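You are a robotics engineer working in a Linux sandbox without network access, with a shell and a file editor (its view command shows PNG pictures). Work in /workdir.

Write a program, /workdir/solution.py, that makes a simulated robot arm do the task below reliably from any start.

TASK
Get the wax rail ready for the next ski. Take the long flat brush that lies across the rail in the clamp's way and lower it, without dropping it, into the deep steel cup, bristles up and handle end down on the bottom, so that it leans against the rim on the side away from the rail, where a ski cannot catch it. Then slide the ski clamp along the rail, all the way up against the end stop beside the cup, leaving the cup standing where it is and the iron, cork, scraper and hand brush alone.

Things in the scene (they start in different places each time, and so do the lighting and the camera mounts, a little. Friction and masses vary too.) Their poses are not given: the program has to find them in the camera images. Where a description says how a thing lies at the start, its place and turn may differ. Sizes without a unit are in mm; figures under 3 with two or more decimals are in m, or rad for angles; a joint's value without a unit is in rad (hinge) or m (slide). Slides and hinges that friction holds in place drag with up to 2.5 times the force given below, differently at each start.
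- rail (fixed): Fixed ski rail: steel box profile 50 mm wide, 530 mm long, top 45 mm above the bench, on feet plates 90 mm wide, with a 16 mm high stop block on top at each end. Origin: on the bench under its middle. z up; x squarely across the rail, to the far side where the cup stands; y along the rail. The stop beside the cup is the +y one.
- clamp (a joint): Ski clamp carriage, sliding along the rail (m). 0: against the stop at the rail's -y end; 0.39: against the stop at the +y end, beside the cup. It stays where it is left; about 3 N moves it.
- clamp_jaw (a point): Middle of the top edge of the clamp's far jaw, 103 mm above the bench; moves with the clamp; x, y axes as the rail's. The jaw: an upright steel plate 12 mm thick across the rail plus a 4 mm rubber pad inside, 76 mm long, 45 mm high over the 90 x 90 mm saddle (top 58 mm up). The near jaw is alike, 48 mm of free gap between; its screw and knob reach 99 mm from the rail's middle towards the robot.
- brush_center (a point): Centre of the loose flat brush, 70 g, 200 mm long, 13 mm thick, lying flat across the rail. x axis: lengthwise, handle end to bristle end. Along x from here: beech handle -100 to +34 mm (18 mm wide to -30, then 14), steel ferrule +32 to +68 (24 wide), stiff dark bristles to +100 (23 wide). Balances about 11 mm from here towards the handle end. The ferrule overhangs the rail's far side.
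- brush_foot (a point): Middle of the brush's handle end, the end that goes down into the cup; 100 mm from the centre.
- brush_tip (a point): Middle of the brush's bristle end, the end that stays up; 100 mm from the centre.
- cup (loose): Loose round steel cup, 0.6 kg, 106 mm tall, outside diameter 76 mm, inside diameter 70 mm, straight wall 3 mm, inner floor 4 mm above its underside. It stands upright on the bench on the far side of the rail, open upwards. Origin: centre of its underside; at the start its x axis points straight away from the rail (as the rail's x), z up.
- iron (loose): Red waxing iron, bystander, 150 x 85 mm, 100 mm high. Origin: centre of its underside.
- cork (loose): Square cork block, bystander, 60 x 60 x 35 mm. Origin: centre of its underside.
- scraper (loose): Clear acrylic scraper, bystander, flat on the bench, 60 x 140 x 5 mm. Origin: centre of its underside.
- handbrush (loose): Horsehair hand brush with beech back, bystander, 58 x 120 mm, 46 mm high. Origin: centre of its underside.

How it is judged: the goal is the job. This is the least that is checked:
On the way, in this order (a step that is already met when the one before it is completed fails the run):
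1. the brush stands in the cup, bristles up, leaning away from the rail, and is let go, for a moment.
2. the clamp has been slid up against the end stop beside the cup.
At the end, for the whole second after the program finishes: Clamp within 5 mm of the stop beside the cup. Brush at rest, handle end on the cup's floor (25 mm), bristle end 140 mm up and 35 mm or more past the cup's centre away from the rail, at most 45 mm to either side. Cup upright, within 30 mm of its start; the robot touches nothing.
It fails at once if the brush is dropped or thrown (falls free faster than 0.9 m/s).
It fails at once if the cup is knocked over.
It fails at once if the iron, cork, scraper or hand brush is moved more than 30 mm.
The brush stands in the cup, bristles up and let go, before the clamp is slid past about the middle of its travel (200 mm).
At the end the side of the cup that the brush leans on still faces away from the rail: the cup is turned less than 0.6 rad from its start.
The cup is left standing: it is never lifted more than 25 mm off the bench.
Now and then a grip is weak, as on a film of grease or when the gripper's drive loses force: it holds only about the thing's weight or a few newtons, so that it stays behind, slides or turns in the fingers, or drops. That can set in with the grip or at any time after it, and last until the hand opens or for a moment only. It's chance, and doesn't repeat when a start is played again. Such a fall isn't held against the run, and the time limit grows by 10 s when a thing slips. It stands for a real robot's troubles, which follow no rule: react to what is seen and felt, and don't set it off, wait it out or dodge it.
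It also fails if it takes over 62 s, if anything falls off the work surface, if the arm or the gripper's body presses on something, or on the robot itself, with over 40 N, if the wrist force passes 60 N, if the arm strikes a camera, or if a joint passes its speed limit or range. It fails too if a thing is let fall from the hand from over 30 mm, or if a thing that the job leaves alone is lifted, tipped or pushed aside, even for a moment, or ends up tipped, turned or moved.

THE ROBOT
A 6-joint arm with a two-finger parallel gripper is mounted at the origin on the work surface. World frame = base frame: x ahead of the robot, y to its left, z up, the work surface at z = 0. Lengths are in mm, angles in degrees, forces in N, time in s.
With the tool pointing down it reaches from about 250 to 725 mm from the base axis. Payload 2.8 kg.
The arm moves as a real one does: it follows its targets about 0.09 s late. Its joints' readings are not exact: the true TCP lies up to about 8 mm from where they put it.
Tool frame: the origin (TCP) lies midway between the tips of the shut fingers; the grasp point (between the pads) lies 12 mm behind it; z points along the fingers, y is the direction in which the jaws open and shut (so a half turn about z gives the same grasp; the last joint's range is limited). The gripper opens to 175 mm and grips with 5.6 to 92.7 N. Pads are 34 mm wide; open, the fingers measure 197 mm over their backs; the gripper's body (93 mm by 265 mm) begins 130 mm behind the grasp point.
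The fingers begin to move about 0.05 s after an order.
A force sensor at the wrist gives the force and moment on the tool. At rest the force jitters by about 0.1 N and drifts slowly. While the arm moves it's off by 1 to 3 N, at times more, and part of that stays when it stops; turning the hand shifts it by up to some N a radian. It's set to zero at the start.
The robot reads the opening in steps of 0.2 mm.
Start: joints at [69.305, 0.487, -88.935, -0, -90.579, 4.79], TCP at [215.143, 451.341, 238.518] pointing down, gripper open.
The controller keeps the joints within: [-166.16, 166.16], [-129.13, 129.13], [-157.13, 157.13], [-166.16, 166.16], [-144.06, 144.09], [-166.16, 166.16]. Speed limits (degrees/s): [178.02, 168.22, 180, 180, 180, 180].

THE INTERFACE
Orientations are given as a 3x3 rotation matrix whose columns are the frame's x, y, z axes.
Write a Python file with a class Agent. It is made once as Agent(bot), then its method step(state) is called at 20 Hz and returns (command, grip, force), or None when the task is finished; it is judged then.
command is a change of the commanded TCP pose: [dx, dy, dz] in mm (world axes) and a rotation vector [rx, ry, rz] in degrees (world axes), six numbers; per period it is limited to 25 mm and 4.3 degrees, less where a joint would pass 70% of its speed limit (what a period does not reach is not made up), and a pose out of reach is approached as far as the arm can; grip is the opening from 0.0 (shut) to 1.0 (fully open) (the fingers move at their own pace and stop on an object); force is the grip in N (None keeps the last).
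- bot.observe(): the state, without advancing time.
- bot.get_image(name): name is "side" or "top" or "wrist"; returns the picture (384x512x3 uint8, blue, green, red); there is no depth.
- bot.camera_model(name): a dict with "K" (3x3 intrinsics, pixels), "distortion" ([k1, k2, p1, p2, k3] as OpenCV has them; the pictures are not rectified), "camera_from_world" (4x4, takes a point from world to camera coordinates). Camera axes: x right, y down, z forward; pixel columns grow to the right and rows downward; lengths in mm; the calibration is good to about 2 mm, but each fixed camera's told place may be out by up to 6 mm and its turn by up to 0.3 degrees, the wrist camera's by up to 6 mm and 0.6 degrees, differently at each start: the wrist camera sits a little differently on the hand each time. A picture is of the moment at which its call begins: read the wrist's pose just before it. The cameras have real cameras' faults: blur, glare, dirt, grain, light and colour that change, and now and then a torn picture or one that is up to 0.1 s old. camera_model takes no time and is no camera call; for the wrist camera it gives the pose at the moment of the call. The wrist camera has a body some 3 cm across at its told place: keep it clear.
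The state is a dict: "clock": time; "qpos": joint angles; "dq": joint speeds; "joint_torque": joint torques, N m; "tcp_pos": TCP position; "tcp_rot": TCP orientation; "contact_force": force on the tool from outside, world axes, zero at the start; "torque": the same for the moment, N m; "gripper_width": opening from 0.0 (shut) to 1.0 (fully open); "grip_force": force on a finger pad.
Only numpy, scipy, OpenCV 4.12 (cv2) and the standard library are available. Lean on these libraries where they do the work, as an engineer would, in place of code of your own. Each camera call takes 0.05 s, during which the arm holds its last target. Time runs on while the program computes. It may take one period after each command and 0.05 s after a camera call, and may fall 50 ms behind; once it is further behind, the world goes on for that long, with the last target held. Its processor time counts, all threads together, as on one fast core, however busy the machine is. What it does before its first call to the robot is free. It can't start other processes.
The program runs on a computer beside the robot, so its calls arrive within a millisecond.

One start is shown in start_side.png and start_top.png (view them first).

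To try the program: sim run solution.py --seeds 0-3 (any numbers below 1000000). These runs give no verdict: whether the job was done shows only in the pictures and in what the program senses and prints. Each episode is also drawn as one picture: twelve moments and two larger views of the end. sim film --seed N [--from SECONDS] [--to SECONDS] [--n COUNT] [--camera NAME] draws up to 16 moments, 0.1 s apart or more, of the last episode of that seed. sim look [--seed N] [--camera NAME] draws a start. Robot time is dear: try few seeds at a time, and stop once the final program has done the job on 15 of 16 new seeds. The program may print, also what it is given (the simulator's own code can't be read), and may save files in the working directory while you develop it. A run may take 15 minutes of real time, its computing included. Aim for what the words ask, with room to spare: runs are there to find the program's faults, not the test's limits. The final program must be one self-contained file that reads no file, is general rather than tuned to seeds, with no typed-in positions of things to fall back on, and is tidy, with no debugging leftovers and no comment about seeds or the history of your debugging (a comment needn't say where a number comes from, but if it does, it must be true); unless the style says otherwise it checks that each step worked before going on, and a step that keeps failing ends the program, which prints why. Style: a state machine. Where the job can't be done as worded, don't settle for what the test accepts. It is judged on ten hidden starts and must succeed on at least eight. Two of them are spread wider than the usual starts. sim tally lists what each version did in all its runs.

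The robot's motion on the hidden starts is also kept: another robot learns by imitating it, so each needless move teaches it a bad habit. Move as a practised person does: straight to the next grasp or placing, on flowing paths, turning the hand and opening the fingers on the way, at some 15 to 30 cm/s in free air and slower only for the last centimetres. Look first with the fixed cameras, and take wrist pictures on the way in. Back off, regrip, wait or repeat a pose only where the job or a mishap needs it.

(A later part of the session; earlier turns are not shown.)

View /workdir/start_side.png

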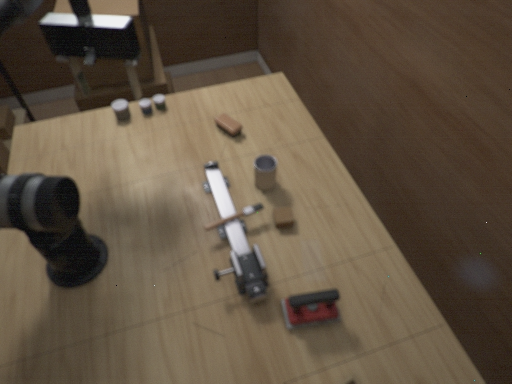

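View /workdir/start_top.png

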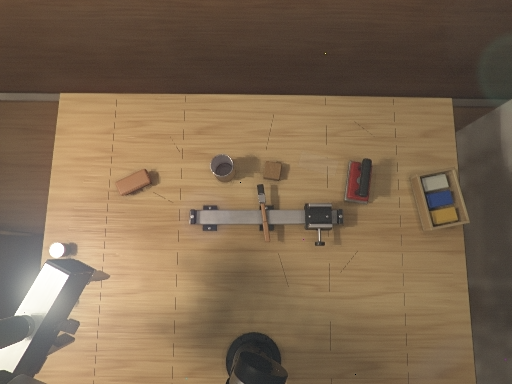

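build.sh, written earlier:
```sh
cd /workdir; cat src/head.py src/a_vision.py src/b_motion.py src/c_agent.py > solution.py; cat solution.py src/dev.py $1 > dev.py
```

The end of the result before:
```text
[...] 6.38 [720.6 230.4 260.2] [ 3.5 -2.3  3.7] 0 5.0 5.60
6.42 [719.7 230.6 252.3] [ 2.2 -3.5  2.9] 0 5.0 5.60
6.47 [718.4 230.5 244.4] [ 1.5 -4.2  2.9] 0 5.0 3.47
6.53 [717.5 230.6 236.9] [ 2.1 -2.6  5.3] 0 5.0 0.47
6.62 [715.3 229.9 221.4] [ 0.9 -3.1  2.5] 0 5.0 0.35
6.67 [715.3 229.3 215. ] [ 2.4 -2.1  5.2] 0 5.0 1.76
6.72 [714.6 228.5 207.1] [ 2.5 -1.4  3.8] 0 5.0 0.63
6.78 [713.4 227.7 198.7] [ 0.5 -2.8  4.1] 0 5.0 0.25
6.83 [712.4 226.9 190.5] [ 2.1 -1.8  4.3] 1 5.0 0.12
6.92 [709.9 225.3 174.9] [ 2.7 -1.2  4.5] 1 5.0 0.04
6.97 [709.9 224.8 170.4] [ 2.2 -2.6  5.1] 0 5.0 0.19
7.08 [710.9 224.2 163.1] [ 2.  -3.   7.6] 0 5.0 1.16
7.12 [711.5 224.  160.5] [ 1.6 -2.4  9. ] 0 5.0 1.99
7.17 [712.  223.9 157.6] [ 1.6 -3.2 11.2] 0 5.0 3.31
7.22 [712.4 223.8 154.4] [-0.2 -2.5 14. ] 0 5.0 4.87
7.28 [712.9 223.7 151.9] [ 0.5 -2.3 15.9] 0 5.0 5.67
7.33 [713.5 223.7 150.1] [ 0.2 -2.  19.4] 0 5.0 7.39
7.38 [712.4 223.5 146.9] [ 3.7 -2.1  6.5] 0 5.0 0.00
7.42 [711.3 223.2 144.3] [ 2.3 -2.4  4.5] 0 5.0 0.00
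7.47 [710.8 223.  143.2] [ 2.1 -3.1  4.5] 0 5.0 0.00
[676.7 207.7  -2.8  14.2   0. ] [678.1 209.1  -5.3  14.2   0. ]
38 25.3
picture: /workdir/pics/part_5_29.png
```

```bash
cd /workdir && wc -l src/*.py solution.py && cat build.sh && cat src/head.py src/b_motion.py
```

```bash
cd /workdir && cat src/c_agent.py
```

```bash
cd /workdir && cat src/a_vision.py
```

```text
   361 src/a_vision.py
   141 src/b_motion.py
   590 src/c_agent.py
    56 src/dev.py
    10 src/h1.py
    25 src/h2.py
    11 src/h3.py
    25 src/h4.py
    17 src/head.py
    51 src/hx.py
    17 src/vis0.py
  1109 solution.py
  2413 total
cd /workdir; cat src/head.py src/a_vision.py src/b_motion.py src/c_agent.py > solution.py; cat solution.py src/dev.py $1 > dev.py
"""Stand the flat brush in the steel cup, then slide the ski clamp to the stop beside the cup.

    look -> reach -> close -> carry -> release -> to_clamp -> push -> leave

After a mishap:
    brush turned as it was lifted    carry -> put_back -> let_go -> search
    brush turned or slid later       carry -> inspect -> carry -> lean -> release
    brush lost, or wrong in the cup  ... -> let_go -> search -> reach
    its ferrule cannot be reached    reach -> close -> lay_down -> let_go -> search
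    clamp not at the stop            push -> search -> to_clamp

The ferrule is gripped with the hand tilted back towards the robot, so that standing the
brush up leaves the wrist well short of its straight, singular pose.
"""
from copy import copy, deepcopy
from itertools import product



# ------------------------------------------------------------------ motion
# The hand's pose has yaw 0 and pitch 0 when it points down with the camera away
# from the robot; positive pitch swings the fingers forward.

PERIOD = 0.05
HAND_TO_TOOL = np.diag([1.0, -1.0, -1.0])
SHOULDER_Z, SHOULDER_Y, UPPER_ARM, FOREARM, WRIST_Y, HAND_LENGTH = 289.03, 8.68, 351.39, 495.29, -50.44, 406.89
MAX_STRETCH = 836.0                                     # shoulder to wrist
JOINT_RANGE = np.array([166.0, 129.0, 157.0, 166.0, 144.0, 166.0])
PATH_METRIC = np.array([1.0, 1.0, 1.0, 4.0, 4.0])      # a degree of turn counts as 4 mm
FAST, ACCELERATION, JOINT_SPEED = 270.0, 800.0, 100.0


def joints(hand):
    """Joint angles for hand poses, elbow up and wrist bent down; NaN where out of reach."""
    hand = np.atleast_2d(hand)
    rot = axes(hand)
    wrist = hand[:, :3] + HAND_LENGTH * rot[:, :, 2]
    across = np.cross(UP, wrist)
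    across /= np.linalg.norm(across, axis=1, keepdims=True)
    with np.errstate(invalid="ignore"):
        for _ in range(6):
            x, y, z = (wrist - WRIST_Y * across - SHOULDER_Z * UP).T
            out = np.sqrt(x * x + y * y - SHOULDER_Y ** 2)
            base = np.arctan2(y, x) - np.arctan2(SHOULDER_Y, out)
            bend = np.arccos((out * out + z * z - UPPER_ARM ** 2 - FOREARM ** 2) / (2 * UPPER_ARM * FOREARM))
            shoulder = np.arctan2(out, z) - np.arctan2(FOREARM * np.sin(bend), UPPER_ARM + FOREARM * np.cos(bend))
            forearm = axes(np.stack([x, y, z, np.degrees(base), -np.degrees(shoulder + bend)], -1))
            local = forearm.transpose(0, 2, 1) @ rot @ np.diag([-1.0, 1.0, -1.0])
            roll = np.arctan2(local[:, 1, 2], local[:, 0, 2])
            across = forearm[:, :, 1] * np.cos(roll)[:, None] - forearm[:, :, 0] * np.sin(roll)[:, None]
        flex, spin = np.arccos(local[:, 2, 2]), np.arctan2(local[:, 2, 1], -local[:, 2, 0])
    return np.degrees(np.stack([base, shoulder, -bend, roll, -flex, spin], -1))


def comfortable(hand, margin=1.0):
    """Whether all the poses keep clear of the joints' ends, the stretched elbow and the straight or folded wrist."""
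    q = joints(hand)
    return bool((np.abs(q) < JOINT_RANGE - 5 * margin).all() and (q[:, 2] < -20 - 5 * margin).all()
                and (q[:, 4] < -14 * margin).all() and (q[:, 4] > -125 + 5 * margin).all())


def within_reach(hand):
    """The pose drawn in towards the base, if need be, so that the elbow never straightens."""
    wrist = to_world(hand, (0, 0, HAND_LENGTH)) - SHOULDER_Z * UP
    furthest = np.sqrt(max(MAX_STRETCH ** 2 - wrist[2] ** 2, 0))
    return hand - np.r_[wrist[:2] * max(0.0, 1 - furthest / np.linalg.norm(wrist[:2])), 0, 0, 0]


def hand_pose(state):
    rot = state["tcp_rot"] @ HAND_TO_TOOL
    return np.r_[state["tcp_pos"], np.degrees([np.arctan2(-rot[0, 1], rot[1, 1]), np.arctan2(rot[2, 0], rot[2, 2])])]


def unwound(hand):
    """The same hand pose, with the yaw that the last joint gets to without passing its end."""
    q = np.nan_to_num(joints(hand)[0])
    return hand + np.r_[0, 0, 0, 360 * np.round((q[0] - q[5] - hand[3]) / 360), 0]


def rounded(start, *legs):
    """Close-set poses and their speeds along legs (end pose, speed, radius of the corner at that end)."""
    corners = [start] + [leg[0] for leg in legs]
    poses, speeds = [start[None]], [[legs[0][1]]]

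    def curve(a, control, b, speed):
        count = int(np.linalg.norm((b - a) * PATH_METRIC) / 4) + 1
        u = np.arange(1, count + 1)[:, None] / count
        poses.append((1 - u) ** 2 * a + 2 * u * (1 - u) * control + u ** 2 * b)
        speeds.append(np.full(count, speed))

    for k, (corner, speed, radius) in enumerate(legs):
        here, after = poses[-1][-1], corners[min(k + 2, len(legs))]
        enter, leave = (corner + (other - corner) * min(share, radius / (1e-6 + np.linalg.norm((other - corner) * PATH_METRIC)))
                        for other, share in ((here, 0.95), (after, 0.6)))
        curve(here, (here + enter) / 2, enter, speed)
        curve(enter, corner, leave, speed)
    return np.concatenate(poses), np.concatenate(speeds)


class Glide:
    """A path timed for smooth speed. `shift` moves it on the fly as the estimates improve."""

    def __init__(self, poses, speeds, start_speed=0.0):
        keep = np.r_[True, np.linalg.norm(np.diff(poses, axis=0), axis=1) > 1e-3]
        self.poses, speeds = poses[keep], speeds[keep].astype(float)
        steps = np.diff(self.poses * PATH_METRIC, axis=0)
        length = np.linalg.norm(steps, axis=1)
        turn = np.linalg.norm(np.diff(steps / length[:, None], axis=0), axis=1) / length[1:]
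        travel = np.nan_to_num(np.abs(wrap(np.diff(joints(self.poses), axis=0)))).max(axis=1)
        speeds[1:-1] = np.minimum(speeds[1:-1], np.sqrt(1.5 * ACCELERATION / (turn + 1e-9)))
        speeds[1:] = np.minimum(speeds[1:], JOINT_SPEED * length / (travel + 1e-9))
        speeds[0], speeds[-1] = start_speed, 0.0
        for k in range(len(length)):
            speeds[k + 1] = min(speeds[k + 1], np.sqrt(speeds[k] ** 2 + 2 * ACCELERATION * length[k]))
        for k in reversed(range(len(length))):
            speeds[k] = min(speeds[k], np.sqrt(speeds[k + 1] ** 2 + 2 * ACCELERATION * length[k]))
        self.speeds = speeds
        self.times = np.r_[0, np.cumsum(2 * length / np.maximum(speeds[1:] + speeds[:-1], 10))]
        self.time, self.shift, self.applied = 0.0, np.zeros(5), np.zeros(5)

    @property
    def left(self):
        return self.times[-1] - self.time

    @property
    def speed(self):
        return np.interp(self.time, self.times, self.speeds)

    @property
    def done(self):
        return self.left <= 0 and np.abs(self.shift - self.applied).max() < 0.7

    def at(self, time):
        return np.array([np.interp(time, self.times, column) for column in self.poses.T])

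    def passed(self, pose):
        """Whether the path is past its point nearest to a pose."""
        return self.time >= self.times[np.linalg.norm((self.poses - pose) * PATH_METRIC, axis=1).argmin()]

    def brake(self):
        """Come to rest on the path as soon as can be."""
        speed = self.speed
        start = np.searchsorted(self.times, self.time)
        ahead = np.r_[[self.at(self.time)], self.poses[start:start + 1 + int(speed ** 2 / (2 * ACCELERATION) / 4)]] + self.applied
        return Glide(ahead, np.full(len(ahead), max(speed, 20)), speed)

    def advance(self, pose, dt):
        """The next hand target after `pose`, held back to what one command can carry."""
        for _ in range(4):
            applied = self.applied + (self.shift - self.applied) * min(1.0, 5 * dt)
            target = within_reach(self.at(self.time + dt) + applied)
            move, turn = target - pose, np.nan_to_num(wrap(np.diff(joints([pose, target]), axis=0)))
            excess = max(np.linalg.norm(move[:3]) / 24.5, np.linalg.norm(move[3:]) / 4.2, np.abs(turn).max() / 5.5)
            if excess <= 1:
                break
            dt *= 0.95 / excess
        self.time, self.applied = self.time + dt, applied
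        return target
```

```text


# ---------------------------------------------------------------- planning

def carried(hand, held):
    """The brush's pose in the world, given its pose in the hand's frame."""
    return np.r_[to_world(hand, held[:3]), hand[3], hand[4] + held[4]]


def hand_for(feet, held):
    """Hand poses that put the foot of the held brush at these poses."""
    hand = feet + along(feet, 0, BRUSH_HALF) - np.r_[0, 0, 0, 0, held[4]]
    hand[..., :3] -= axes(hand) @ held[:3]
    return hand


class Grasp:
    """A pinch of the brush at `x` along it, with the hand at `pitch` and turned by `twist` from its line."""

    def __init__(self, x, pitch, twist, flip):
        self.x, self.pitch, self.twist, self.flip = x, pitch, twist, flip
        self.by_handle, self.opening = x < 30, None

    def on(self, brush, bench):
        """The hand's pose, the brush's pose in the hand, and how far the bench keeps the pads up."""
        brush = flipped(brush) if self.flip else brush
        pinch = np.r_[to_world(brush, (self.x, 0, 0)), brush[3] + self.twist, brush[4]]
        hand = np.r_[pinch[:4], self.pitch]
        hand -= along(hand, 2, 6.0 if abs(wrap(2 * brush[4])) < 90 else 12.0)
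        lift = max(0.0, bench + 1 + PAD_HALF * np.sin(np.radians(abs(self.pitch))) - hand[2])
        hand = raised(hand, lift)
        held = np.r_[to_local(hand, to_world(pinch, (-self.x, 0, 0))), 0, brush[4] - self.pitch]
        return hand, held, lift


class Stand:
    """A way to stand the brush in the cup: it goes in at `entry` degrees from upright and ends at `lean`."""

    def __init__(self, entry, lean, turn, flip):
        self.entry, self.lean, self.turn, self.flip = entry, lean, turn, flip

    def foot(self, cup, height, lean, centred=False):
        back = 0.0 if centred else 0.5 * (CUP_TOP - CUP_FLOOR) * np.tan(np.radians(self.lean))
        cup = cup + np.r_[0, 0, 0, self.turn, 0]
        foot = np.r_[to_world(cup, (-back, 0, height)), cup[3], 90 - lean]
        return flipped(foot) if self.flip else foot

    def key_poses(self, cup, held):
        feet = [self.foot(cup, CUP_TOP + 30, self.entry, centred=True),
                self.foot(cup, CUP_FLOOR, self.entry), self.foot(cup, CUP_FLOOR, self.lean)]
        return hand_for(np.array(feet), held)


def ways_to_stand(cup, held, upright):
    """Comfortable ways, best first. A brush that may swing in the fingers goes in upright."""
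    angles = [(0, 17), (10, 17), (20, 20)] if upright else [(20, 20), (23, 23)]
    ways = (Stand(entry, lean, turn, flip)
            for (entry, lean), flip, turn in product(angles, (False, True), (0, 10, -10, 20, -20)))
    return (way for way in ways if comfortable(way.key_poses(cup, held)))


def finger_corners(width, margin, heights):
    """Corners of both fingers in the tool frame, at distances behind the tips."""
    return np.array([[(x, side * (width / 2 + y), -h) for x in (-PAD_HALF - margin, PAD_HALF + margin)
                      for h in heights for y in (-margin, margin + min(6 + h / 8, 14))] for side in (1, -1)])


BODY_CORNERS = np.array(list(product((-48, 48), (-134, 134), (-140, -250))), float)


def overlap(hand, opening, rail, clamp, cup, blocks):
    """How deep the open hand would cut into a fixture or a block when coming down to this pose."""
    body = list(product((-48, 0, 48), range(-135, 136, 30), (-140,)))
    points = np.r_[finger_corners(opening, 3, range(0, 140, 15)).reshape(-1, 3), body]
    points = hand[:3] + points @ (axes(hand) @ HAND_TO_TOOL).T
    depths = [((BLOCK_HALF, BLOCK_HALF, BLOCK_TOP) - np.abs(to_local(block, points))).min(axis=1) for block in blocks]
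    # A block is an uncertain sighting, so it never rules a grasp out on its own.
    return max(0.0, depth_in_fixtures(points, rail, clamp, cup).max()) + min(np.max(depths, initial=0.0), 7.0)


def in_cup(point, cup):
    return np.linalg.norm(point[:2] - cup[:2]) < CUP_RADIUS and point[2] < cup[2] + CUP_TOP + 10


def stands_well(brush, cup):
    x, y, z = to_local(cup, to_world(brush, (BRUSH_HALF, 0, 0)))
    return in_cup(to_world(brush, (-BRUSH_HALF, 0, 0)), cup) and x > 40 and abs(y) < 38 and z > 150


def above(hand):
    return raised(hand, max(180 - hand[2], 75))


def across_rail(rail, y, flip):
    """The foot's pose for a brush that lies balanced across the rail, bristles to the far side."""
    foot = np.r_[to_world(rail, (12 - BRUSH_HALF, y, RAIL_TOP + BRUSH_THICK / 2)), rail[3], 0]
    return flipped(foot) if flip else foot


def choose_grasp(brush, rail, clamp, cup, blocks, blocked):
    """The easiest clear grasp from which the brush can be stood up, or else laid across the rail."""
    standing = in_cup(to_world(brush, (-BRUSH_HALF, 0, 0)), cup)
    twists, both = (0, 10, -10, 20, -20), (False, True)
    ways = list(product((49, 62, 76), (-28, -24, -20, -15, -8, 0, 15, 28, 40), twists, both))
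    if abs(brush[4]) < 40:
        ways += product((-11, 12, -45, -70), (0, -12, 12), twists, both)
    options = []
    for way in ways:
        grasp = Grasp(*way)
        hand, held, lift = grasp.on(brush, rail[2])
        cost = 0.4 * lift ** 2 + 3 * abs(grasp.twist) + 0.2 * abs(wrap(hand[3] - cup[3]))
        cost += 200 * sum(np.linalg.norm(hand[:2] - place[:2]) < 20 for place in blocked)
        tilt = min(held[4], 180 - held[4])
        if grasp.by_handle:
            options.append((cost + 110 + abs(grasp.x + 11) + abs(grasp.pitch), grasp, hand, held))
        elif tilt >= 8:
            options.append((cost + abs(tilt - 45) + abs(grasp.x - 49) + 40 * (held[4] > 90), grasp, hand, held))

    def leads_on(grasp, held):
        if grasp.by_handle:
            return comfortable(hand_for(across_rail(rail, 0, grasp.flip), held))
        return any(ways_to_stand(cup, held, standing))

    best, best_cost = None, 450.0
    for cost, grasp, hand, held in sorted(options, key=lambda option: option[0]):
        if cost >= best_cost:
            break
        grasp.opening, cost = min(((opening, cost + extra + 30 * overlap(hand, opening, rail, clamp, cup, blocks))
                                   for opening, extra in ((60, 0), (38 if grasp.by_handle else 44, 15))),
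                                  key=lambda choice: choice[1])
        if cost < best_cost and comfortable([hand, above(hand)]) and leads_on(grasp, held):
            best, best_cost = grasp, cost
    return best


def carry_path(hand, held, cup, upright):
    """Hand poses and speeds that take the brush's foot over the rim and down onto the cup's floor."""
    brush = carried(hand, held)
    foot = brush - along(brush, 0, BRUSH_HALF)
    inside = in_cup(foot, cup)
    for way in ways_to_stand(cup, held, upright or inside):
        end = way.key_poses(cup, held)[1]
        spin = unwound(end) - end

        def station(height, centred=False):
            return way.foot(cup, height, way.entry, centred) + spin

        if inside:
            middle = np.r_[cup[:2], max(foot[2] + 10, cup[2] + 35), foot[3], station(0)[4]]
            legs = [(middle, 100, 8), (np.r_[middle[:3], station(0)[3:]], FAST, 8)]
        else:
            clear = CUP_TOP + (32 if upright else 52)
            legs = [(raised(foot, max(cup[2] + clear - foot[2], 0)), 220, 25 if upright else 90),
                    (station(clear, centred=True), FAST, clear - CUP_TOP - 8), (station(38), 150, 0)]
        slow_from, overtravel = (24, 15) if upright or inside else (14, 10)
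        feet, speeds = rounded(foot, *legs, (station(slow_from), 70, 0), (station(CUP_FLOOR - overtravel), 24, 0))
        poses = hand_for(feet, held)
        if comfortable(poses, margin=0.4):
            return way, poses, speeds
    return None


# ----------------------------------------------------------- state machine

GRIP_FORCE = 60.0
PUSH_HEIGHT, PUSH_PITCH, FINGER_BACK = 80.0, 15.0, 8.5
EMPTY, RELEASE_OPENING = 8.0, 56.0
CLEAR_LIFT = 145.0      # below this lift the rail clutters the wrist camera's view of the bristles
WRIST_LAST_ROW = 246    # the gripper's body fills the wrist picture from here down
TRIES = {"look": 3, "grasp": 6, "inspect": 6, "search": 3, "push": 4}


class Agent:
    def __init__(self, bot):
        cv2.setNumThreads(1)
        self.bot = bot
        self.now = bot.observe()
        self.target, self.opening = hand_pose(self.now), FULL_OPENING
        self.path_clock = self.last_picture = self.now["clock"]
        self.camera_offsets = {"wrist": np.zeros(3), "side": None}
        self.forces, self.blocked, self.tries = [], [], dict.fromkeys(TRIES, 0)
        self.enter(self.look)

    def step(self, state):
        self.now = state
        self.forces.append(state["contact_force"])
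        self.state()
        if self.state is None:
            return None
        # A picture holds the arm for a period; half of that is made up before it and half after.
        clock = self.bot.observe()["clock"] + self.picture_next * PERIOD / 2
        before = self.target
        if self.glide:
            self.target = self.glide.advance(before, np.clip(clock - self.path_clock, 0, 2 * PERIOD))
        self.path_clock = clock
        turn = Rotation.from_matrix(axes(self.target) @ axes(before).T).as_rotvec(degrees=True)
        return np.r_[(self.target - before)[:3], turn], self.opening / FULL_OPENING, GRIP_FORCE

    # -- helpers

    def enter(self, state, glide=None):
        self.state, self.glide, self.picture_next = state, glide, False
        self.entered = self.bot.observe()["clock"]
        self.path_clock = max(self.path_clock, self.entered - PERIOD)

    def give_up(self, reason):
        print("Stopping:", reason)
        self.state = None

    def may_try(self, what, reason):
        self.tries[what] += 1
        if self.tries[what] > TRIES[what]:
            self.give_up(reason)
        return self.state is not None

    def path(self, *legs):
        return Glide(*rounded(self.target, *legs))

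    def settled(self, time=0.3):
        """Whether the path has ended and the arm has had time to come to rest."""
        if self.glide and not self.glide.done:
            self.entered = self.now["clock"]
        return self.waited >= time

    def felt(self, direction):
        """The recent rise of the force along a direction; the sensor's offset changes too much to be used."""
        force = np.array(self.forces[-12:]) @ direction
        return force[-1] - np.median(force)

    @property
    def waited(self):
        return self.now["clock"] - self.entered

    @property
    def width(self):
        return self.now["gripper_width"] * FULL_OPENING

    @property
    def rail(self):
        return np.median(self.rail_sightings, axis=0)

    @property
    def cup(self):
        """The cup's pose, its x axis pointing away from the rail."""
        rail = self.rail
        return np.r_[self.cup_track.at(rail[2])[:3], rail[3], 0]

    # -- seeing

    def picture_due(self, interval=0.3):
        due, self.picture_next = self.picture_next, False
        if not due:
            self.picture_next = self.now["clock"] - self.last_picture > interval - 1.5 * PERIOD
        return due

    def view(self, name):
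        """A picture in the frame of the arm's own readings, with the hand blanked out."""
        self.now = self.bot.observe()
        self.last_picture = self.now["clock"]
        model = self.bot.camera_model(name)
        view = View(self.bot.get_image(name), model)
        pos, rot = self.now["tcp_pos"], self.now["tcp_rot"]
        if name == "wrist":
            view = view.rebased(rot @ self.camera_offsets[name])
            view.channels[WRIST_LAST_ROW:] = np.nan
        else:
            if self.camera_offsets[name] is None:
                seen, score = RAIL.fit([view], self.rail, [5, 5, 0, 0, 0], rounds=5, count=80)
                self.camera_offsets[name] = (seen - self.rail)[:3] * (score > SEEN / 2)
            view = view.rebased(self.camera_offsets[name])
            view.hide(pos + BODY_CORNERS @ rot.T)
        for finger in finger_corners(self.width, 1.5, (0, 64, 130)):
            view.hide(pos + finger @ rot.T)
        return view

    def hand_view(self, name):
        """A picture in the hand's frame, and the same in the world's."""
        view = self.view(name)
        return view.rebased(self.now["tcp_pos"], self.now["tcp_rot"] @ HAND_TO_TOOL), view

    def calibrate_wrist(self):
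        """Find how the wrist camera really sits from where it sees the pads of the open hand."""
        now, model = self.bot.observe(), self.bot.camera_model("wrist")
        view = View(self.bot.get_image("wrist"), model).rebased(now["tcp_pos"], now["tcp_rot"])
        pads, score = PADS.fit([view], np.zeros(5), [4, 4, 4, 0, 0], rounds=7)
        if score > 2 * SEEN:
            self.camera_offsets["wrist"] = pads[:3]

    def refine_rail(self, view):
        doubt = 2 if len(self.rail_sightings) < 3 else 1
        rail, score = RAIL.fit([view], self.rail, [4 * doubt, 4 * doubt, 3, 0.6, 0], rounds=5)
        if score > SEEN:
            self.rail_sightings = self.rail_sightings[-4:] + [rail]

    def refine_cup(self, view):
        self.cup_track.update(view, self.rail[2], [5, 5, 0, 0, 0])

    def likely_turns(self):
        """How far the brush may have turned in the fingers: gravity swings it towards upright."""
        to_upright, turns = 90 - self.target[4] - self.held[4], np.arange(-135, 136, 3)
        return turns[np.abs(turns - to_upright) <= max(abs(to_upright) + 9, 45)]

    def handle_moved(self):
        """Whether the side camera sees the handle at another angle than it is held."""
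        poses = slipped_poses(self.held, self.likely_turns(), [0], np.arange(-20, 13, 4))
        scores = BRUSH.score([self.hand_view("side")[0]], poses, reach=4)
        unmoved = np.abs(poses[:, 4] - self.held[4]) < 8
        return scores.max() > SEEN / 2 and scores[unmoved].max() < 0.6 * scores.max()

    def tip_moved(self):
        """Whether the wrist camera sees the bristles' tip out of its place; None if it sees no tip."""
        in_hand, view = self.hand_view("wrist")
        self.refine_cup(view)
        slides = np.arange(-8, 30, 0.5)
        scores = BRISTLE_TIP.score([in_hand], slipped_poses(self.held, [0], slides, [0]))
        expected, tolerance = (2.0, 5.5) if self.tip_slide is None else (self.tip_slide, 3.0)
        in_place = np.where(np.abs(slides - expected) <= tolerance, scores, 0)
        if in_place.max() < 0.55 * max(scores.max(), 0.5):
            return True if scores.max() > 0.35 else None
        if self.tip_slide is None:
            self.tip_slide = slides[in_place.argmax()]
        return False

    def watch_brush(self):
        """Take one picture, with the camera that can tell best, and count the doubts in a row."""
        tip_in_view = self.lifted and self.held[4] < 50 and not self.tip_lost
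        moved = self.tip_moved() if tip_in_view else self.handle_moved()
        self.tip_lost = moved is None
        self.doubts = self.doubts + 1 if moved or self.tip_lost else 0

    # -- the brush

    def look(self):
        if not self.may_try("look", "cannot find rail, clamp, cup and brush in the overhead picture"):
            return
        pictures = [self.bot.get_image("top") for _ in range(3)]
        median = np.maximum(np.minimum(*pictures[:2]), np.minimum(np.maximum(*pictures[:2]), pictures[2]))
        top = View(median, self.bot.camera_model("top"))
        found = survey(top)
        if min(score for _, score in found.values()) < 0.75 * SEEN:
            return
        self.calibrate_wrist()
        self.rail_sightings, self.clamp = [found["rail"][0]], found["clamp"][0]
        self.cup_track = Track(CUP, found["cup"][0], top, 0.0)
        self.free_place = to_local(self.rail, found["brush"][0][:3])[1]
        self.start_reach(found["brush"][0], top)

    def start_reach(self, brush, view):
        if not self.may_try("grasp", "the brush keeps getting away"):
            return
        rail, first = self.rail, self.tries["grasp"] == 1
        blocks = [] if first else find_blocks(view, brush, rail, self.clamp, self.cup)
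        self.grasp = choose_grasp(brush, rail, self.clamp, self.cup, blocks, self.blocked)
        if self.grasp is None:
            return self.give_up("the brush lies where the hand cannot take it")
        self.opening, self.brush_track = self.grasp.opening, Track(BRUSH, brush, view, rail[2])
        self.grasp_aim = self.grasp.on(brush, rail[2])[0]
        aim = unwound(self.grasp_aim)
        descent = [(raised(aim, 20), 200, 0), (aim, 90, 0)] if first else [(raised(aim, 42), 150, 0), (aim, 40, 0)]
        self.enter(self.reach, self.path((above(aim), FAST, 0.75 * (above(aim) - aim)[2]), *descent))

    def reach(self):
        if self.glide.speed < 155 and self.glide.left < 2 and self.felt(UP) > (12 if self.glide.speed > 45 else 6):
            touch = raised(self.target, self.now["tcp_pos"][2] + 1 - self.target[2])
            if touch[2] > self.grasp_aim[2] + self.glide.shift[2] + 10:
                self.blocked.append(touch)
                return self.start_search(self.brush_track.at(self.rail[2]))
            return self.enter(self.close, self.path((touch, 60, 0)))
        if self.glide.done:
            self.opening = 0.0
            return self.enter(self.close)
        if 0.25 < self.glide.left < 1.85 and self.picture_due():
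            view = self.view("wrist")
            self.refine_rail(view)
            self.refine_cup(view)
            bench = self.rail[2]
            self.brush_track.update(view, bench, [5, 5, 0, 2, 0])
            self.glide.shift = self.grasp.on(self.brush_track.at(bench), bench)[0] - self.grasp_aim

    def close(self):
        if self.glide and not self.glide.done:
            return
        self.opening = 0.0
        gripping = self.now["grip_force"] > 0.5 * GRIP_FORCE
        if not gripping and self.waited < 0.9 and self.width > EMPTY:
            return
        bench = self.rail[2]
        hand, self.held, _ = self.grasp.on(self.brush_track.at(bench), bench)
        self.held[:3] += (hand[2] - self.target[2]) * axes(hand)[2]
        if not gripping or not EMPTY < self.width < FERRULE_WIDTH + 6:
            return self.start_let_go()
        self.picked_at, self.slipped, self.lifted = self.target, False, False
        if self.grasp.by_handle:
            return self.start_lay_down()
        self.start_carry()

    def start_lay_down(self):
        """The ferrule could not be reached where the brush fell, so it goes back across the rail first."""
        rail, brush = self.rail, carried(self.target, self.held)
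        foot, end = brush - along(brush, 0, BRUSH_HALF), across_rail(rail, self.free_place, self.grasp.flip)
        hand = hand_for(end, self.held)
        end += unwound(hand) - hand
        lift = max(145 - min(foot[2], 2 * brush[2] - foot[2]), 0)
        feet, speeds = rounded(foot, (raised(foot, lift), 200, 25), (raised(end, 95), FAST, 25),
                               (raised(end, 14), 150, 0), (raised(end, -9), 25, 0))
        self.enter(self.lay_down, Glide(hand_for(feet, self.held), speeds))

    def lay_down(self):
        if self.width < EMPTY:
            self.start_let_go(self.glide.brake())
        elif self.glide.done or self.glide.left < 1.8 and self.felt(UP) > (4.5 if self.glide.speed < 40 else 11):
            self.start_let_go()

    def start_carry(self):
        self.cup_aim = self.cup
        plan = carry_path(self.target, self.held, self.cup_aim, upright=self.slipped)
        if plan is None and self.target[4] < 0:
            # A hand that is tilted back cannot reach high enough; straighten it on the way up.
            high = np.r_[self.target[:2], max(self.target[2], 285), self.target[3], 5]
            halfway = np.r_[high[:2], max(self.target[2], 205), high[3], 0.6 * self.target[4]]
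            return self.enter(self.inspect, self.path((halfway, 200, 30), (high, 200, 0)))
        if plan is None:
            return self.give_up("the arm cannot stand the brush up as it is held")
        self.last_picture = self.now["clock"] + 0.1
        self.way, self.doubts, self.tip_slide, self.tip_lost = plan[0], 0, None, False
        self.enter(self.carry, Glide(*plan[1:]))

    def carry(self):
        if self.width < EMPTY:
            return self.start_let_go(self.glide.brake())
        self.lifted |= self.target[2] - self.picked_at[2] > CLEAR_LIFT
        foot = to_world(carried(self.target, self.held), (-BRUSH_HALF, 0, 0))
        low = in_cup(foot, self.cup) and self.glide.left < 2.4 and self.glide.speed < 40
        if self.glide.done or low and self.felt(UP) > 4.5:
            return self.start_lean()
        if in_cup(foot, self.cup) and self.felt(UP) > 11:
            return self.enter(self.inspect, self.path((raised(self.target, 30), 150, 0)))
        if low and self.slipped:
            self.picture_next = False       # the floor pushes a weakly held brush up; that is no new slip
        elif self.picture_due(0.1 if self.doubts else 0.3):
            self.watch_brush()
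            self.glide.shift = np.r_[(self.cup - self.cup_aim)[:2], 0, 0, 0]
        if self.doubts >= 2:
            near_start = np.linalg.norm((self.target - self.picked_at) * PATH_METRIC) < 105
            self.enter(self.put_back if near_start and not self.slipped else self.inspect, self.glide.brake())

    def put_back(self):
        """The brush turned as it came up and still rests on its handle: lay it down for a fresh grip."""
        arrived = self.glide.done and np.abs(self.target - self.picked_at).max() < 1
        if arrived or self.width < EMPTY:
            self.start_let_go()
        elif self.felt(UP) > 20:
            self.enter(self.inspect, self.path((raised(self.target, 30), 150, 0)))
        elif self.glide.done:
            self.glide = self.path((raised(self.picked_at, 15), 120, 0), (self.picked_at, 50, 0))

    def inspect(self):
        """Measure how the brush now sits in the fingers, and carry on from there."""
        if self.width < EMPTY:
            return self.start_let_go()
        if not self.settled() or not self.may_try("inspect", "the brush keeps moving in the fingers"):
            return
        views = [self.hand_view("wrist")[0], self.hand_view("side")[0]]
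        poses = slipped_poses(self.held, self.likely_turns(), np.arange(-8, 45, 4), (-4, 0, 4))
        scores = BRUSH.score(views, poses, reach=3)
        unmoved = np.linalg.norm((poses - self.held) * (1, 1, 1, 0, 2), axis=1) < 11
        if scores[unmoved].max() < 0.85 * scores.max():
            self.held = BRUSH.fit(views, poses[scores.argmax()], [2, 0, 2, 0, 2], rounds=4)[0]
            self.slipped = True
        self.start_carry()

    def start_lean(self):
        """The foot is down. A brush that went in upright is now leant over about its foot."""
        if self.way.entry == self.way.lean:
            return self.start_release()
        brush = carried(raised(self.target, self.now["tcp_pos"][2] - self.target[2]), self.held)
        swing = (self.way.lean - self.way.entry) * (1 if self.way.flip else -1)
        feet = brush - along(brush, 0, BRUSH_HALF) + np.outer(np.linspace(0, 1, 20), [0, 0, 2, 0, swing])
        self.unloaded = np.median(self.forces[-12:], axis=0)[2]
        self.enter(self.lean, Glide(np.r_[[self.target], hand_for(feet, self.held)[1:]], np.full(20, 110)))

    def lean(self):
        self.glide.shift[2] += 0.03 * max(self.now["contact_force"][2] - self.unloaded - 6, 0)
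        if self.glide.left < -0.1:
            self.start_release()

    def start_release(self):
        self.opening = RELEASE_OPENING
        self.enter(self.release)

    def release(self):
        if self.width > RELEASE_OPENING - 16:
            back = raised(self.target, 65) + along(self.cup + np.r_[0, 0, 0, self.way.turn, 0], 0, -65)
            self.start_clamp(False, (back, 200, 45))
        elif self.waited > 2:
            self.give_up("the fingers do not open")

    def start_let_go(self, glide=None):
        self.opening = RELEASE_OPENING
        self.enter(self.let_go, glide)

    def let_go(self):
        if self.settled(0.0) and self.width > RELEASE_OPENING - 16:
            self.start_search(carried(self.target, self.held))
        elif self.waited > 2:
            self.give_up("the fingers do not open")

    def start_search(self, last_seen):
        """Go to where the wrist camera overlooks the place; each further try looks from elsewhere."""
        if not self.may_try("search", "cannot find the brush"):
            return
        rail, self.last_seen = self.rail, last_seen
        x, y, _ = to_local(rail, last_seen[:3])
        height, pitch = ((215, 0), (300, -18), (260, 22))[self.tries["search"] - 1]
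        lookout = unwound(np.r_[to_world(rail, (np.clip(x - 110, -70, 10), y, height)), rail[3], pitch])
        clear = raised(self.target, max(215 - self.target[2], 0))
        self.enter(self.search, self.path((clear, 220, 50), (lookout, FAST, 0)))

    def search(self):
        if not self.settled():
            return
        if np.abs(self.target[:3] - self.now["tcp_pos"]).max() > 4:
            self.target, self.glide = unwound(hand_pose(self.now)), None
        wrist = self.view("wrist")
        self.refine_rail(wrist)
        rail, views = self.rail, [wrist, self.view("side")]
        cup, score = CUP.fit([wrist], self.cup, [10, 10, 0, 0, 0])
        if score > SEEN and np.linalg.norm((cup - self.cup)[:2]) > 5:
            self.cup_track = Track(CUP, cup, wrist, rail[2])
        clamp, score = find_clamp([wrist], rail)
        if score > SEEN and abs(clamp - self.clamp) > 8:
            self.clamp = clamp
        brush, score = standing_brush(views, self.cup)
        if score < 1.5 * SEEN:
            lying = lying_brush(views, self.last_seen, rail, self.clamp, self.cup)
            brush, score = max((brush, score), lying, key=lambda fit: fit[1])
        if score < SEEN * (0.75 if self.tries["search"] == TRIES["search"] else 1.1):
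            return self.start_search(self.last_seen)
        self.tries["search"] = 0
        if stands_well(brush, self.cup):
            return self.start_clamp(True)
        self.start_reach(brush, wrist)

    # -- the clamp

    def pusher(self, place):
        """The hand's pose with the back of a finger on the far jaw's end, for the clamp at `place`."""
        rail = self.rail
        return np.r_[to_world(rail, (JAW_X, place - JAW_HALF - FINGER_BACK, PUSH_HEIGHT)), rail[3], PUSH_PITCH]

    def start_clamp(self, brush_checked, *first_legs):
        if not self.may_try("push", "the clamp does not get to the stop"):
            return
        self.brush_checked = brush_checked
        self.behind = self.pusher(self.clamp - 15)
        self.hover = raised(self.behind, 85)
        pushes = [(self.pusher(place), speed, 0) for place, speed in (
            (self.clamp + 6, 70), (CLAMP_END - 24, 220), (CLAMP_END - 10, 60), (CLAMP_END + 22, 20))
            if place > self.clamp]
        self.enter(self.to_clamp, self.path(*first_legs, (self.hover, FAST, 70), (self.behind, 160, 8), *pushes))

    def to_clamp(self):
        if self.waited > 0.8:
            self.opening = 0.0
        if self.glide.passed(self.behind):
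            return self.enter(self.push, self.glide)
        if self.glide.passed(self.hover):
            if not self.brush_checked or self.felt(UP) > 15:
                self.start_search(self.cup)
        elif not self.brush_checked and self.waited > 0.8 and self.picture_due():
            view = self.view("wrist")
            cup, cup_score = CUP.fit([view], self.cup, [7, 7, 0, 0, 0], rounds=5, count=80)
            brush, score = standing_brush([view], cup)
            self.brush_checked = min(cup_score, score) > SEEN and stands_well(brush, cup)

    def push(self):
        rail = self.rail
        to_go = (self.pusher(CLAMP_END)[:3] - self.now["tcp_pos"]) @ axes(rail)[:, 1]
        blocked = self.felt(-axes(rail)[:, 1]) > (7 if to_go < 12 and self.waited > 0.6 else 17)
        if blocked or self.glide.done:
            self.seated = blocked and to_go < 12
            back = self.target + along(rail, 1, -14)
            self.enter(self.leave, self.path((back, 120, 8), (raised(back, 35), 200, 0)))

    def leave(self):
        if self.glide.done:
            if self.seated:
                self.state = None
            else:
                self.start_search(self.cup)
```

```text
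import cv2
import numpy as np
from scipy.spatial.transform import Rotation

# ---------------------------------------------------------------- geometry
# A pose is [x, y, z, yaw, pitch] in mm and degrees; pitch raises the x axis.

UP = np.array([0.0, 0.0, 1.0])
RAIL_TOP, JAW_TOP, JAW_X, JAW_HALF = 45.0, 103.0, 32.0, 38.0
CLAMP_END = 195.0                       # clamp centre at either stop, along the rail
CUP_TOP, CUP_FLOOR, CUP_RADIUS = 106.0, 4.0, 38.0
BRUSH_HALF, BRUSH_THICK, FERRULE_X, FERRULE_WIDTH = 100.0, 13.0, 50.0, 24.0
BLOCK_HALF, BLOCK_TOP = 30.0, 35.0
FULL_OPENING, PAD_HALF = 175.0, 17.0


def axes(pose):
    """Rotation matrix of a pose, or of each in an array of poses."""
    yaw, pitch = np.radians(np.moveaxis(np.asarray(pose, float)[..., 3:5], -1, 0))
    cy, sy, cp, sp = np.cos(yaw), np.sin(yaw), np.cos(pitch), np.sin(pitch)
    rows = [cy * cp, -sy, -cy * sp, sy * cp, cy, -sy * sp, sp, 0 * yaw, cp]
    return np.stack(rows, -1).reshape(yaw.shape + (3, 3))


def to_world(pose, point):
    return pose[..., :3] + axes(pose) @ np.asarray(point, float)


def to_local(pose, point):
    return (point - pose[:3]) @ axes(pose)


def along(pose, axis, length):
    """The change of pose that moves it along one of its own axes."""
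    return np.concatenate([length * axes(pose)[..., axis], np.zeros_like(pose[..., 3:])], -1)


def raised(pose, height):
    return pose + np.r_[0, 0, height, 0, 0]


def flipped(pose):
    """The same x axis, rolled half a turn about it."""
    return np.r_[pose[:3], pose[3] + 180, 180 - pose[4]]


def wrap(angle):
    return (angle + 180.0) % 360.0 - 180.0


# ------------------------------------------------------------------ vision

CELL = 4.0      # mm; GRID covers the bench as far as the arm reaches
GRID = np.stack(np.meshgrid(np.arange(150, 850, CELL), np.arange(-560, 560, CELL), indexing="ij"), -1)


class View:
    """A picture as three log channels: brightness, greyness (high on steel) and redness (high on beech and cork)."""

    def __init__(self, image, model):
        self.K, self.distortion = np.array(model["K"]), np.array(model["distortion"])
        self.T = np.array(model["camera_from_world"], float)
        logs = cv2.log(cv2.GaussianBlur(image, (0, 0), 0.7).astype(np.float32) + 12)
        self.channels = cv2.transform(logs, np.float32([[1 / 3, 1 / 3, 1 / 3], [1, 0, -1], [0.6, -3, 2.4]]))

    @property
    def centre(self):
        return -self.T[:3, 3] @ self.T[:3, :3]

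    def rebased(self, origin, rotation=np.eye(3)):
        """The same picture, taking points in the frame with this origin and rotation."""
        view = copy(self)
        view.T = self.T @ np.r_[np.c_[rotation, origin], [[0, 0, 0, 1]]]
        return view

    def project(self, points):
        T = self.T.astype(np.float32)
        p = points.astype(np.float32) @ T[:3, :3].T + T[:3, 3]
        depth = np.maximum(p[..., 2], 20)
        x, y = p[..., 0] / depth, p[..., 1] / depth
        k1, k2, _, _, k3 = self.distortion.tolist()
        r2 = np.minimum(x * x + y * y, 1)
        gain = 1 + r2 * (k1 + r2 * (k2 + r2 * k3))
        (fx, _, cx), (_, fy, cy), _ = self.K.tolist()
        return fx * gain * x + cx, fy * gain * y + cy

    def sample(self, points):
        """The channels at a 2-D array of world points; NaN where the camera cannot see."""
        return cv2.remap(self.channels, *self.project(points), cv2.INTER_LINEAR,
                         borderValue=(np.nan,) * 3)

    def plan(self, z):
        """The channels on GRID at height z, less their local mean."""
        plan = self.sample(np.dstack([GRID, np.full(GRID.shape[:2], z)]))
        seen, plan = np.float32(np.isfinite(plan)), np.nan_to_num(plan)
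        return seen * (plan - cv2.blur(plan, (25, 25)) / (cv2.blur(seen, (25, 25)) + 1e-3))

    def hide(self, corners):
        """Blank out a convex body given by its corners in the world."""
        hull = cv2.convexHull(np.int32(np.stack(self.project(corners), -1)))
        cv2.fillConvexPoly(self.channels, hull, (np.nan,) * 3)


SEEN = 0.16     # a fit that scores less is not trusted

# Contrast from outside to inside an edge, as weights on the three channels.
STEEL, DARK, BLACK = (0, 1, 0), (-0.6, 0, 0), (-0.6, 0.4, 0)
BEECH, CORK = (-0.1, 0, 1.2), (0, 0, 1.5)


class Outline:
    """Edge points of a thing, each with its outward direction and the contrast expected across it."""

    def __init__(self, *edges, mirror=(1, 1, 1)):
        """With `mirror`, an edge counts for little unless its mirror image shows too."""
        self.points, self.normals, self.contrast = (
            np.concatenate(part).astype(np.float32) for part in zip(*edges))
        self.opposite = np.linalg.norm(self.points[:, None] - self.points * mirror, axis=2).argmin(axis=1)

    def probes(self, view, poses, reach):
        """Points just inside the edges, then points just outside, in the thing's own frame."""
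        return np.concatenate([self.points - reach * self.normals, self.points + reach * self.normals])

    def score(self, views, poses, reach=2.5):
        """How well each pose fits, from 0 (nothing there) to 1, averaged over the views."""
        poses = np.atleast_2d(poses)
        turn, place = np.float32(axes(poses).transpose(0, 2, 1)), np.float32(poses[:, None, :3])
        total = 0.0
        for view in views:
            inside, outside = np.split(view.sample(self.probes(view, poses, reach) @ turn + place), 2, axis=1)
            step = np.einsum("pec,ec->pe", inside - outside, self.contrast)
            step /= np.abs(step) + 0.2
            total += np.nansum(0.3 * step + 0.7 * np.fmin(step, step[:, self.opposite]), axis=1)
        return total / (len(views) * len(self.points))

    def fit(self, views, pose, spread, rounds=6, count=120):
        """Cross-entropy search around a pose; `spread` holds one row per direction that is free."""
        rng = np.random.default_rng(0)
        spread = np.diag(spread) if np.ndim(spread) == 1 else np.asarray(spread)
        for scale in 0.6 ** np.arange(rounds):
            poses = pose + scale * rng.standard_normal((count, len(spread))) @ spread
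            scores = self.score(views, poses, reach=2.5 + 3 * scale)
            pose = poses[np.argsort(scores)[-count // 20:]].mean(axis=0)
        return pose, self.score(views, pose)[0]

    def scan(self, view, z, yaws, allowed=None, keep=4):
        """The best few level poses at height z anywhere in the arm's reach, by template matching."""
        plan = cv2.GaussianBlur(np.tanh(view.plan(z + self.points[:, 2].mean()) / np.float32([0.8, 0.4, 0.4])), (0, 0), 0.8)
        half = int(np.linalg.norm(self.points[:, :2], axis=1).max() / CELL) + 4
        best, best_yaw = np.full(GRID.shape[:2], -np.inf), np.zeros(GRID.shape[:2])
        for yaw in yaws:
            kernel = np.zeros((2 * half + 1, 2 * half + 1, 3), np.float32)
            for sign in (1, -1):
                spots = (self.points - sign * 6 * self.normals) @ axes([0, 0, 0, yaw, 0]).T
                i, j = np.rint(spots[:, :2] / CELL).astype(int).T + half
                np.add.at(kernel, (i, j), sign * self.contrast)
            match = sum(cv2.filter2D(plan[..., c], -1, kernel[..., c], borderType=cv2.BORDER_CONSTANT)
                        for c in np.flatnonzero(self.contrast.any(axis=0)))
            best_yaw[match > best] = yaw
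            best = np.maximum(best, match)
        poses = np.dstack([GRID, np.full_like(best, z), best_yaw, np.zeros_like(best)])
        peaks = best == cv2.dilate(best, np.ones((7, 7)))
        if allowed:
            peaks &= allowed(poses)
        return poses[peaks][np.argsort(-best[peaks])[:keep]]

    def best_fit(self, views, guesses, spread):
        fits = [self.fit(views, guess, spread) for guess in guesses]
        return max(fits, key=lambda fit: fit[1], default=(None, 0.0))


class RodOutline(Outline):
    """Outline of a flat rod along x. Its edges move round it to the silhouette that each view sees."""

    def probes(self, view, poses, reach):
        sight = np.einsum("pi,pij->pj", view.centre - to_world(poses, (FERRULE_X, 0, 0)), axes(poses))
        sight = np.float32(sight / np.linalg.norm(sight, axis=1, keepdims=True))[:, None]
        facing = sight * np.float32([0, 1, 1])
        facing /= np.linalg.norm(facing, axis=2, keepdims=True) + 1e-6
        sideways = np.cross(facing, np.float32([1, 0, 0]))
        x, y, thick = self.points.T[:, :, None]
        on_end, on_side = self.normals.T[:2, :, None]
        width = np.where(on_side != 0, np.abs(y), np.float32(FERRULE_WIDTH / 2))
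        breadth, depth = (np.abs(d[..., 1:2]) * width + np.abs(d[..., 2:]) * thick for d in (sideways, facing))
        tip_hides = np.where((x == BRUSH_HALF) & (sight[..., :1] > 0), np.float32(-1), np.float32(1))
        points = (x * np.float32([1, 0, 0]) + on_side * breadth * sideways
                  + np.abs(on_end) * (y * breadth / width * sideways + tip_hides * depth * facing))
        normals = on_side * sideways + on_end * np.cross(sideways, sight)
        return np.concatenate([points - reach * normals, points + reach * normals], axis=1)


def edge(start, end, normal, contrast, count):
    along = (np.arange(count)[:, None] + 0.5) / count
    points = np.add(start, along * np.subtract(end, start))
    return points, np.tile(normal, (count, 1)), np.tile(contrast, (count, 1))


def sides(x0, x1, half_width, z, contrast, count):
    """The two edges that run along x."""
    return [edge((x0, s * half_width, z), (x1, s * half_width, z), (0, s, 0), contrast, count) for s in (1, -1)]


def flanks(y0, y1, half_width, z, contrast, count):
    """The two edges that run along y."""
    return [edge((s * half_width, y0, z), (s * half_width, y1, z), (s, 0, 0), contrast, count) for s in (1, -1)]


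def ring(radius, z, contrast, count):
    angle = np.arange(count) * 2 * np.pi / count
    normals = np.stack([np.cos(angle), np.sin(angle), 0 * angle], -1)
    return radius * normals + z * UP, normals, np.tile(contrast, (count, 1))


RAIL = Outline(*flanks(-240, 240, 25, RAIL_TOP, STEEL, 20),
               *sides(-22, 22, 260, 61, BLACK, 7),
               *flanks(242, 258, 25, 61, BLACK, 2), *flanks(-258, -242, 25, 61, BLACK, 2),
               *[edge((x - 6, foot + 25 * s, 4), (x + 6, foot + 25 * s, 4), (0, s, 0), BLACK, 2)
                 for x in (38, -38) for foot in (-200, 0, 200) for s in (1, -1)])
CLAMP = Outline(*sides(-20, 20, 45, 58, DARK, 6), *sides(28, 44, 45, 58, BLACK, 2), *sides(-44, -28, 45, 58, BLACK, 2),
                *sides(-97, -89, 15, 80, BLACK, 2))
CUP = Outline(ring(CUP_RADIUS, CUP_TOP, STEEL, 36))
BRUSH = RodOutline(*sides(70, 98, 11.5, 5.5, BLACK, 5), *sides(34, 66, 12, 6.5, STEEL, 5),
                   *sides(-30, 30, 7, 6, BEECH, 7), *sides(-98, -30, 9, 6, BEECH, 7),
                   edge((100, -9, 5), (100, 9, 5), (1, 0, 0), BLACK, 5),
                   edge((68, -9, 6.5), (68, 9, 6.5), (-1, 0, 0), DARK, 3),
                   edge((32, -6, 6.5), (32, 6, 6.5), (-1, 0, 0), STEEL, 4), mirror=(1, -1, 1))
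BLOCK = Outline(*sides(-26, 26, BLOCK_HALF, BLOCK_TOP, CORK, 8),
                *flanks(-26, 26, BLOCK_HALF, BLOCK_TOP, CORK, 8), mirror=(-1, -1, 1))
BRISTLE_TIP = RodOutline(*sides(95, 99, 11.5, 5.5, DARK, 2),
                         edge((100, -9, 5), (100, 9, 5), (1, 0, 0), DARK, 6), mirror=(1, -1, 1))
PADS = Outline(*[part for y in (FULL_OPENING / 2, -FULL_OPENING / 2) for part in (
    edge((-14, y, -4), (14, y, -4), (0, 0, 2), BLACK, 10),
    edge((-PAD_HALF, y, -55), (-PAD_HALF, y, -5), (-1, 0, 0), BLACK, 8),
    edge((PAD_HALF, y, -55), (PAD_HALF, y, -5), (1, 0, 0), DARK, 4))])


def find_clamp(views, rail):
    """Where the clamp is along the rail, and the score of that place."""
    places = np.arange(-CLAMP_END - 4, CLAMP_END + 5)
    scores = CLAMP.score(views, rail + np.outer(places, along(rail, 1, 1)), reach=4)
    return places[scores.argmax()], scores.max()


def survey(top):
    """Rail, clamp, cup and brush from the overhead picture, each with its score."""
    rail, rail_score = RAIL.best_fit([top], RAIL.scan(top, 0, np.arange(-72, 73, 4), keep=2), [8, 8, 0, 2, 0])

    def beyond_rail(poses):
        x, y, _ = np.moveaxis(to_local(rail, poses[..., :3]), -1, 0)
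        return (x > 70) & (x < 350) & (y > -100) & (y < 400)

    def across_rail(poses):
        x, y, _ = np.moveaxis(to_local(rail, poses[..., :3]), -1, 0)
        return (np.abs(x) < 60) & (np.abs(y) < 240)

    cups = CUP.scan(top, 0, [0], beyond_rail)
    brushes = BRUSH.scan(top, RAIL_TOP + BRUSH_THICK / 2, rail[3] + np.arange(-42, 43, 6), across_rail)
    return {"rail": (rail, rail_score), "clamp": find_clamp([top], rail),
            "cup": CUP.best_fit([top], cups, [4, 4, 0, 0, 0]),
            "brush": BRUSH.best_fit([top], brushes, [5, 5, 0, 4, 0])}


def depth_in_fixtures(points, rail, clamp, cup):
    """How deep points lie inside rail, clamp or cup; negative outside."""
    x, y, z = np.moveaxis(to_local(rail, points), -1, 0)
    return np.max([np.min([25 - np.abs(x), 265 - np.abs(y), np.where(np.abs(y) > 240, 61, RAIL_TOP) - z], axis=0),
                   np.min([45 - x, 99 + x, 45 - np.abs(y - clamp), JAW_TOP - z], axis=0),
                   np.minimum(CUP_RADIUS - np.linalg.norm(points[..., :2] - cup[:2], axis=-1), CUP_TOP - z)], axis=0)


def find_blocks(view, brush, rail, clamp, cup):
    """Poses of what looks like the cork, or a like-sized part of another bystander, beside the brush."""
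    def beside_brush(poses):
        x, y, _ = np.moveaxis(to_local(brush, poses[..., :3]), -1, 0)
        return (np.abs(x) < 150) & (np.abs(y) > 25) & (np.abs(y) < 100) & (
            depth_in_fixtures(poses[..., :3], rail, clamp, cup) < -BLOCK_HALF)

    wood = deepcopy(view)
    greyness = wood.channels[..., 1]
    wood.channels[cv2.dilate(np.uint8(greyness > np.nanmedian(greyness) + 0.2), np.ones((3, 3))) > 0] = np.nan
    wood.hide(brush[:3] + list(product((-102, 102), (-12, 12), (-7, 7))) @ axes(brush).T)
    fits = [BLOCK.fit([wood], guess, [4, 4, 0, 4, 0], rounds=4, count=60)
            for guess in BLOCK.scan(wood, rail[2], np.arange(0, 90, 10), beside_brush, keep=6)]
    return [pose for pose, score in fits if score > 0.6 * SEEN]


def standing_brush(views, cup):
    """The best-fitting brush that stands on the cup's floor and leans on its rim."""
    contact = CUP_RADIUS - 3 - BRUSH_THICK / 2
    yaw, back = (grid.ravel() for grid in np.meshgrid(np.arange(-180, 180, 8), np.arange(-18, 28, 5)))
    pitch = np.degrees(np.arctan2(CUP_TOP - CUP_FLOOR, back + contact))
    feet = raised(cup, CUP_FLOOR + 2) + np.c_[np.zeros((len(yaw), 3)), yaw - cup[3], 0 * yaw]
    feet -= along(feet, 0, back[:, None])
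    feet[:, 4] = pitch
    poses = feet + along(feet, 0, BRUSH_HALF)
    return BRUSH.fit(views, poses[BRUSH.score(views, poses, reach=4).argmax()], [2, 2, 0, 4, 2], rounds=3, count=80)


def lying_brush(views, near, rail, clamp, cup):
    """The best-fitting brush that lies level or propped up, around a place in the first view."""
    head, rest, bench, eye = 60.0, BRUSH_THICK / 2, rail[2], views[0].centre
    level = [(height + rest, 0) for height in (0, BLOCK_TOP, RAIL_TOP, 58, CUP_TOP)]
    on_foot = [(rest + (BRUSH_HALF + head) * np.sin(np.radians(p)), p) for p in range(9, 70, 3)]
    on_tip = [(rest + (BRUSH_HALF - head) * np.sin(np.radians(p)), -p) for p in range(9, 50, 3)]
    heights, pitches = np.transpose(level + on_foot + on_tip)

    def likelihood(poses):
        """Less than 1 for a brush that would cut into a fixture, or that nothing known holds up."""
        spine = poses[:, None, :3] + np.linspace(-BRUSH_HALF, BRUSH_HALF, 21)[:, None] * axes(poses)[:, None, :, 0]
        gap = -depth_in_fixtures(spine, rail, clamp, cup).max(axis=1)
        return np.where(gap < -3, 0.6, np.where(poses[:, 2] < bench + 10, 1.0, np.where(gap < 13, 0.97, 0.8)))

    def best_rest(guess, turns):
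        """Slide the brush's head along the line of sight through all the ways it can rest."""
        sight = to_world(guess, (head, 0, 0)) - eye
        poses = np.c_[eye + np.outer((bench + heights - eye[2]) / sight[2], sight), guess[3] + 0 * pitches, pitches]
        poses = np.concatenate([poses + np.r_[0, 0, 0, turn, 0] for turn in turns])
        poses -= along(poses, 0, head)
        scores = BRUSH.score(views, poses, reach=5) * likelihood(poses)
        pose, score = BRUSH.fit(views, poses[scores.argmax()], [3, 3, 0, 2, 0], rounds=4, count=60)
        return pose, score * likelihood(pose[None])[0]

    def nearby(poses):
        return np.linalg.norm(poses[..., :2] - near[:2], axis=-1) < 350

    guesses = [guess for z in (rest, RAIL_TOP + rest)
               for guess in BRUSH.scan(views[0], bench + z, np.arange(-180, 180, 8), nearby, keep=6)]
    fits = sorted((best_rest(guess, range(-24, 25, 4)) for guess in guesses), key=lambda fit: -fit[1])
    return max(fits + [best_rest(pose, range(-9, 10, 3)) for pose, _ in fits[:4]], key=lambda fit: fit[1])


def slipped_poses(held, turns, slides, lifts):
    """Poses of the held brush, in the hand's frame, turned about the pinch, slid out and moved crosswise."""
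    turn, slide, lift = (grid.ravel() for grid in np.meshgrid(turns, slides, lifts))
    pinch_x = -held[:3] @ axes(held)[:, 0]
    poses = held + along(held, 0, pinch_x) + np.outer(turn, [0, 0, 0, 0, 1])
    return poses - along(poses, 0, pinch_x + slide[:, None]) + along(poses, 2, lift[:, None])


class Track:
    """A thing at a known height above the bench: the median of its latest sightings.

    Each sighting is a line of sight, so it stays valid when the bench's height is revised.
    """

    def __init__(self, outline, pose, view, bench):
        self.outline, self.height, self.sightings = outline, pose[2] - bench, []
        self.add(pose, view)

    def add(self, pose, view):
        sight = pose[:3] + self.outline.points[:, 2].mean() * UP - view.centre
        self.sightings = self.sightings[-5:] + [(pose, np.r_[sight / sight[2], 0, 0])]

    def at(self, bench):
        return np.median([pose + (bench + self.height - pose[2]) * slope for pose, slope in self.sightings], axis=0)

    def update(self, view, bench, spread):
        doubt = 2 if len(self.sightings) < 3 else 1
        pose, score = self.outline.fit([view], self.at(bench), np.multiply(spread, (doubt, doubt, 1, 1, 1)), 5, 80)
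        if score > SEEN:
            self.add(pose, view)
```

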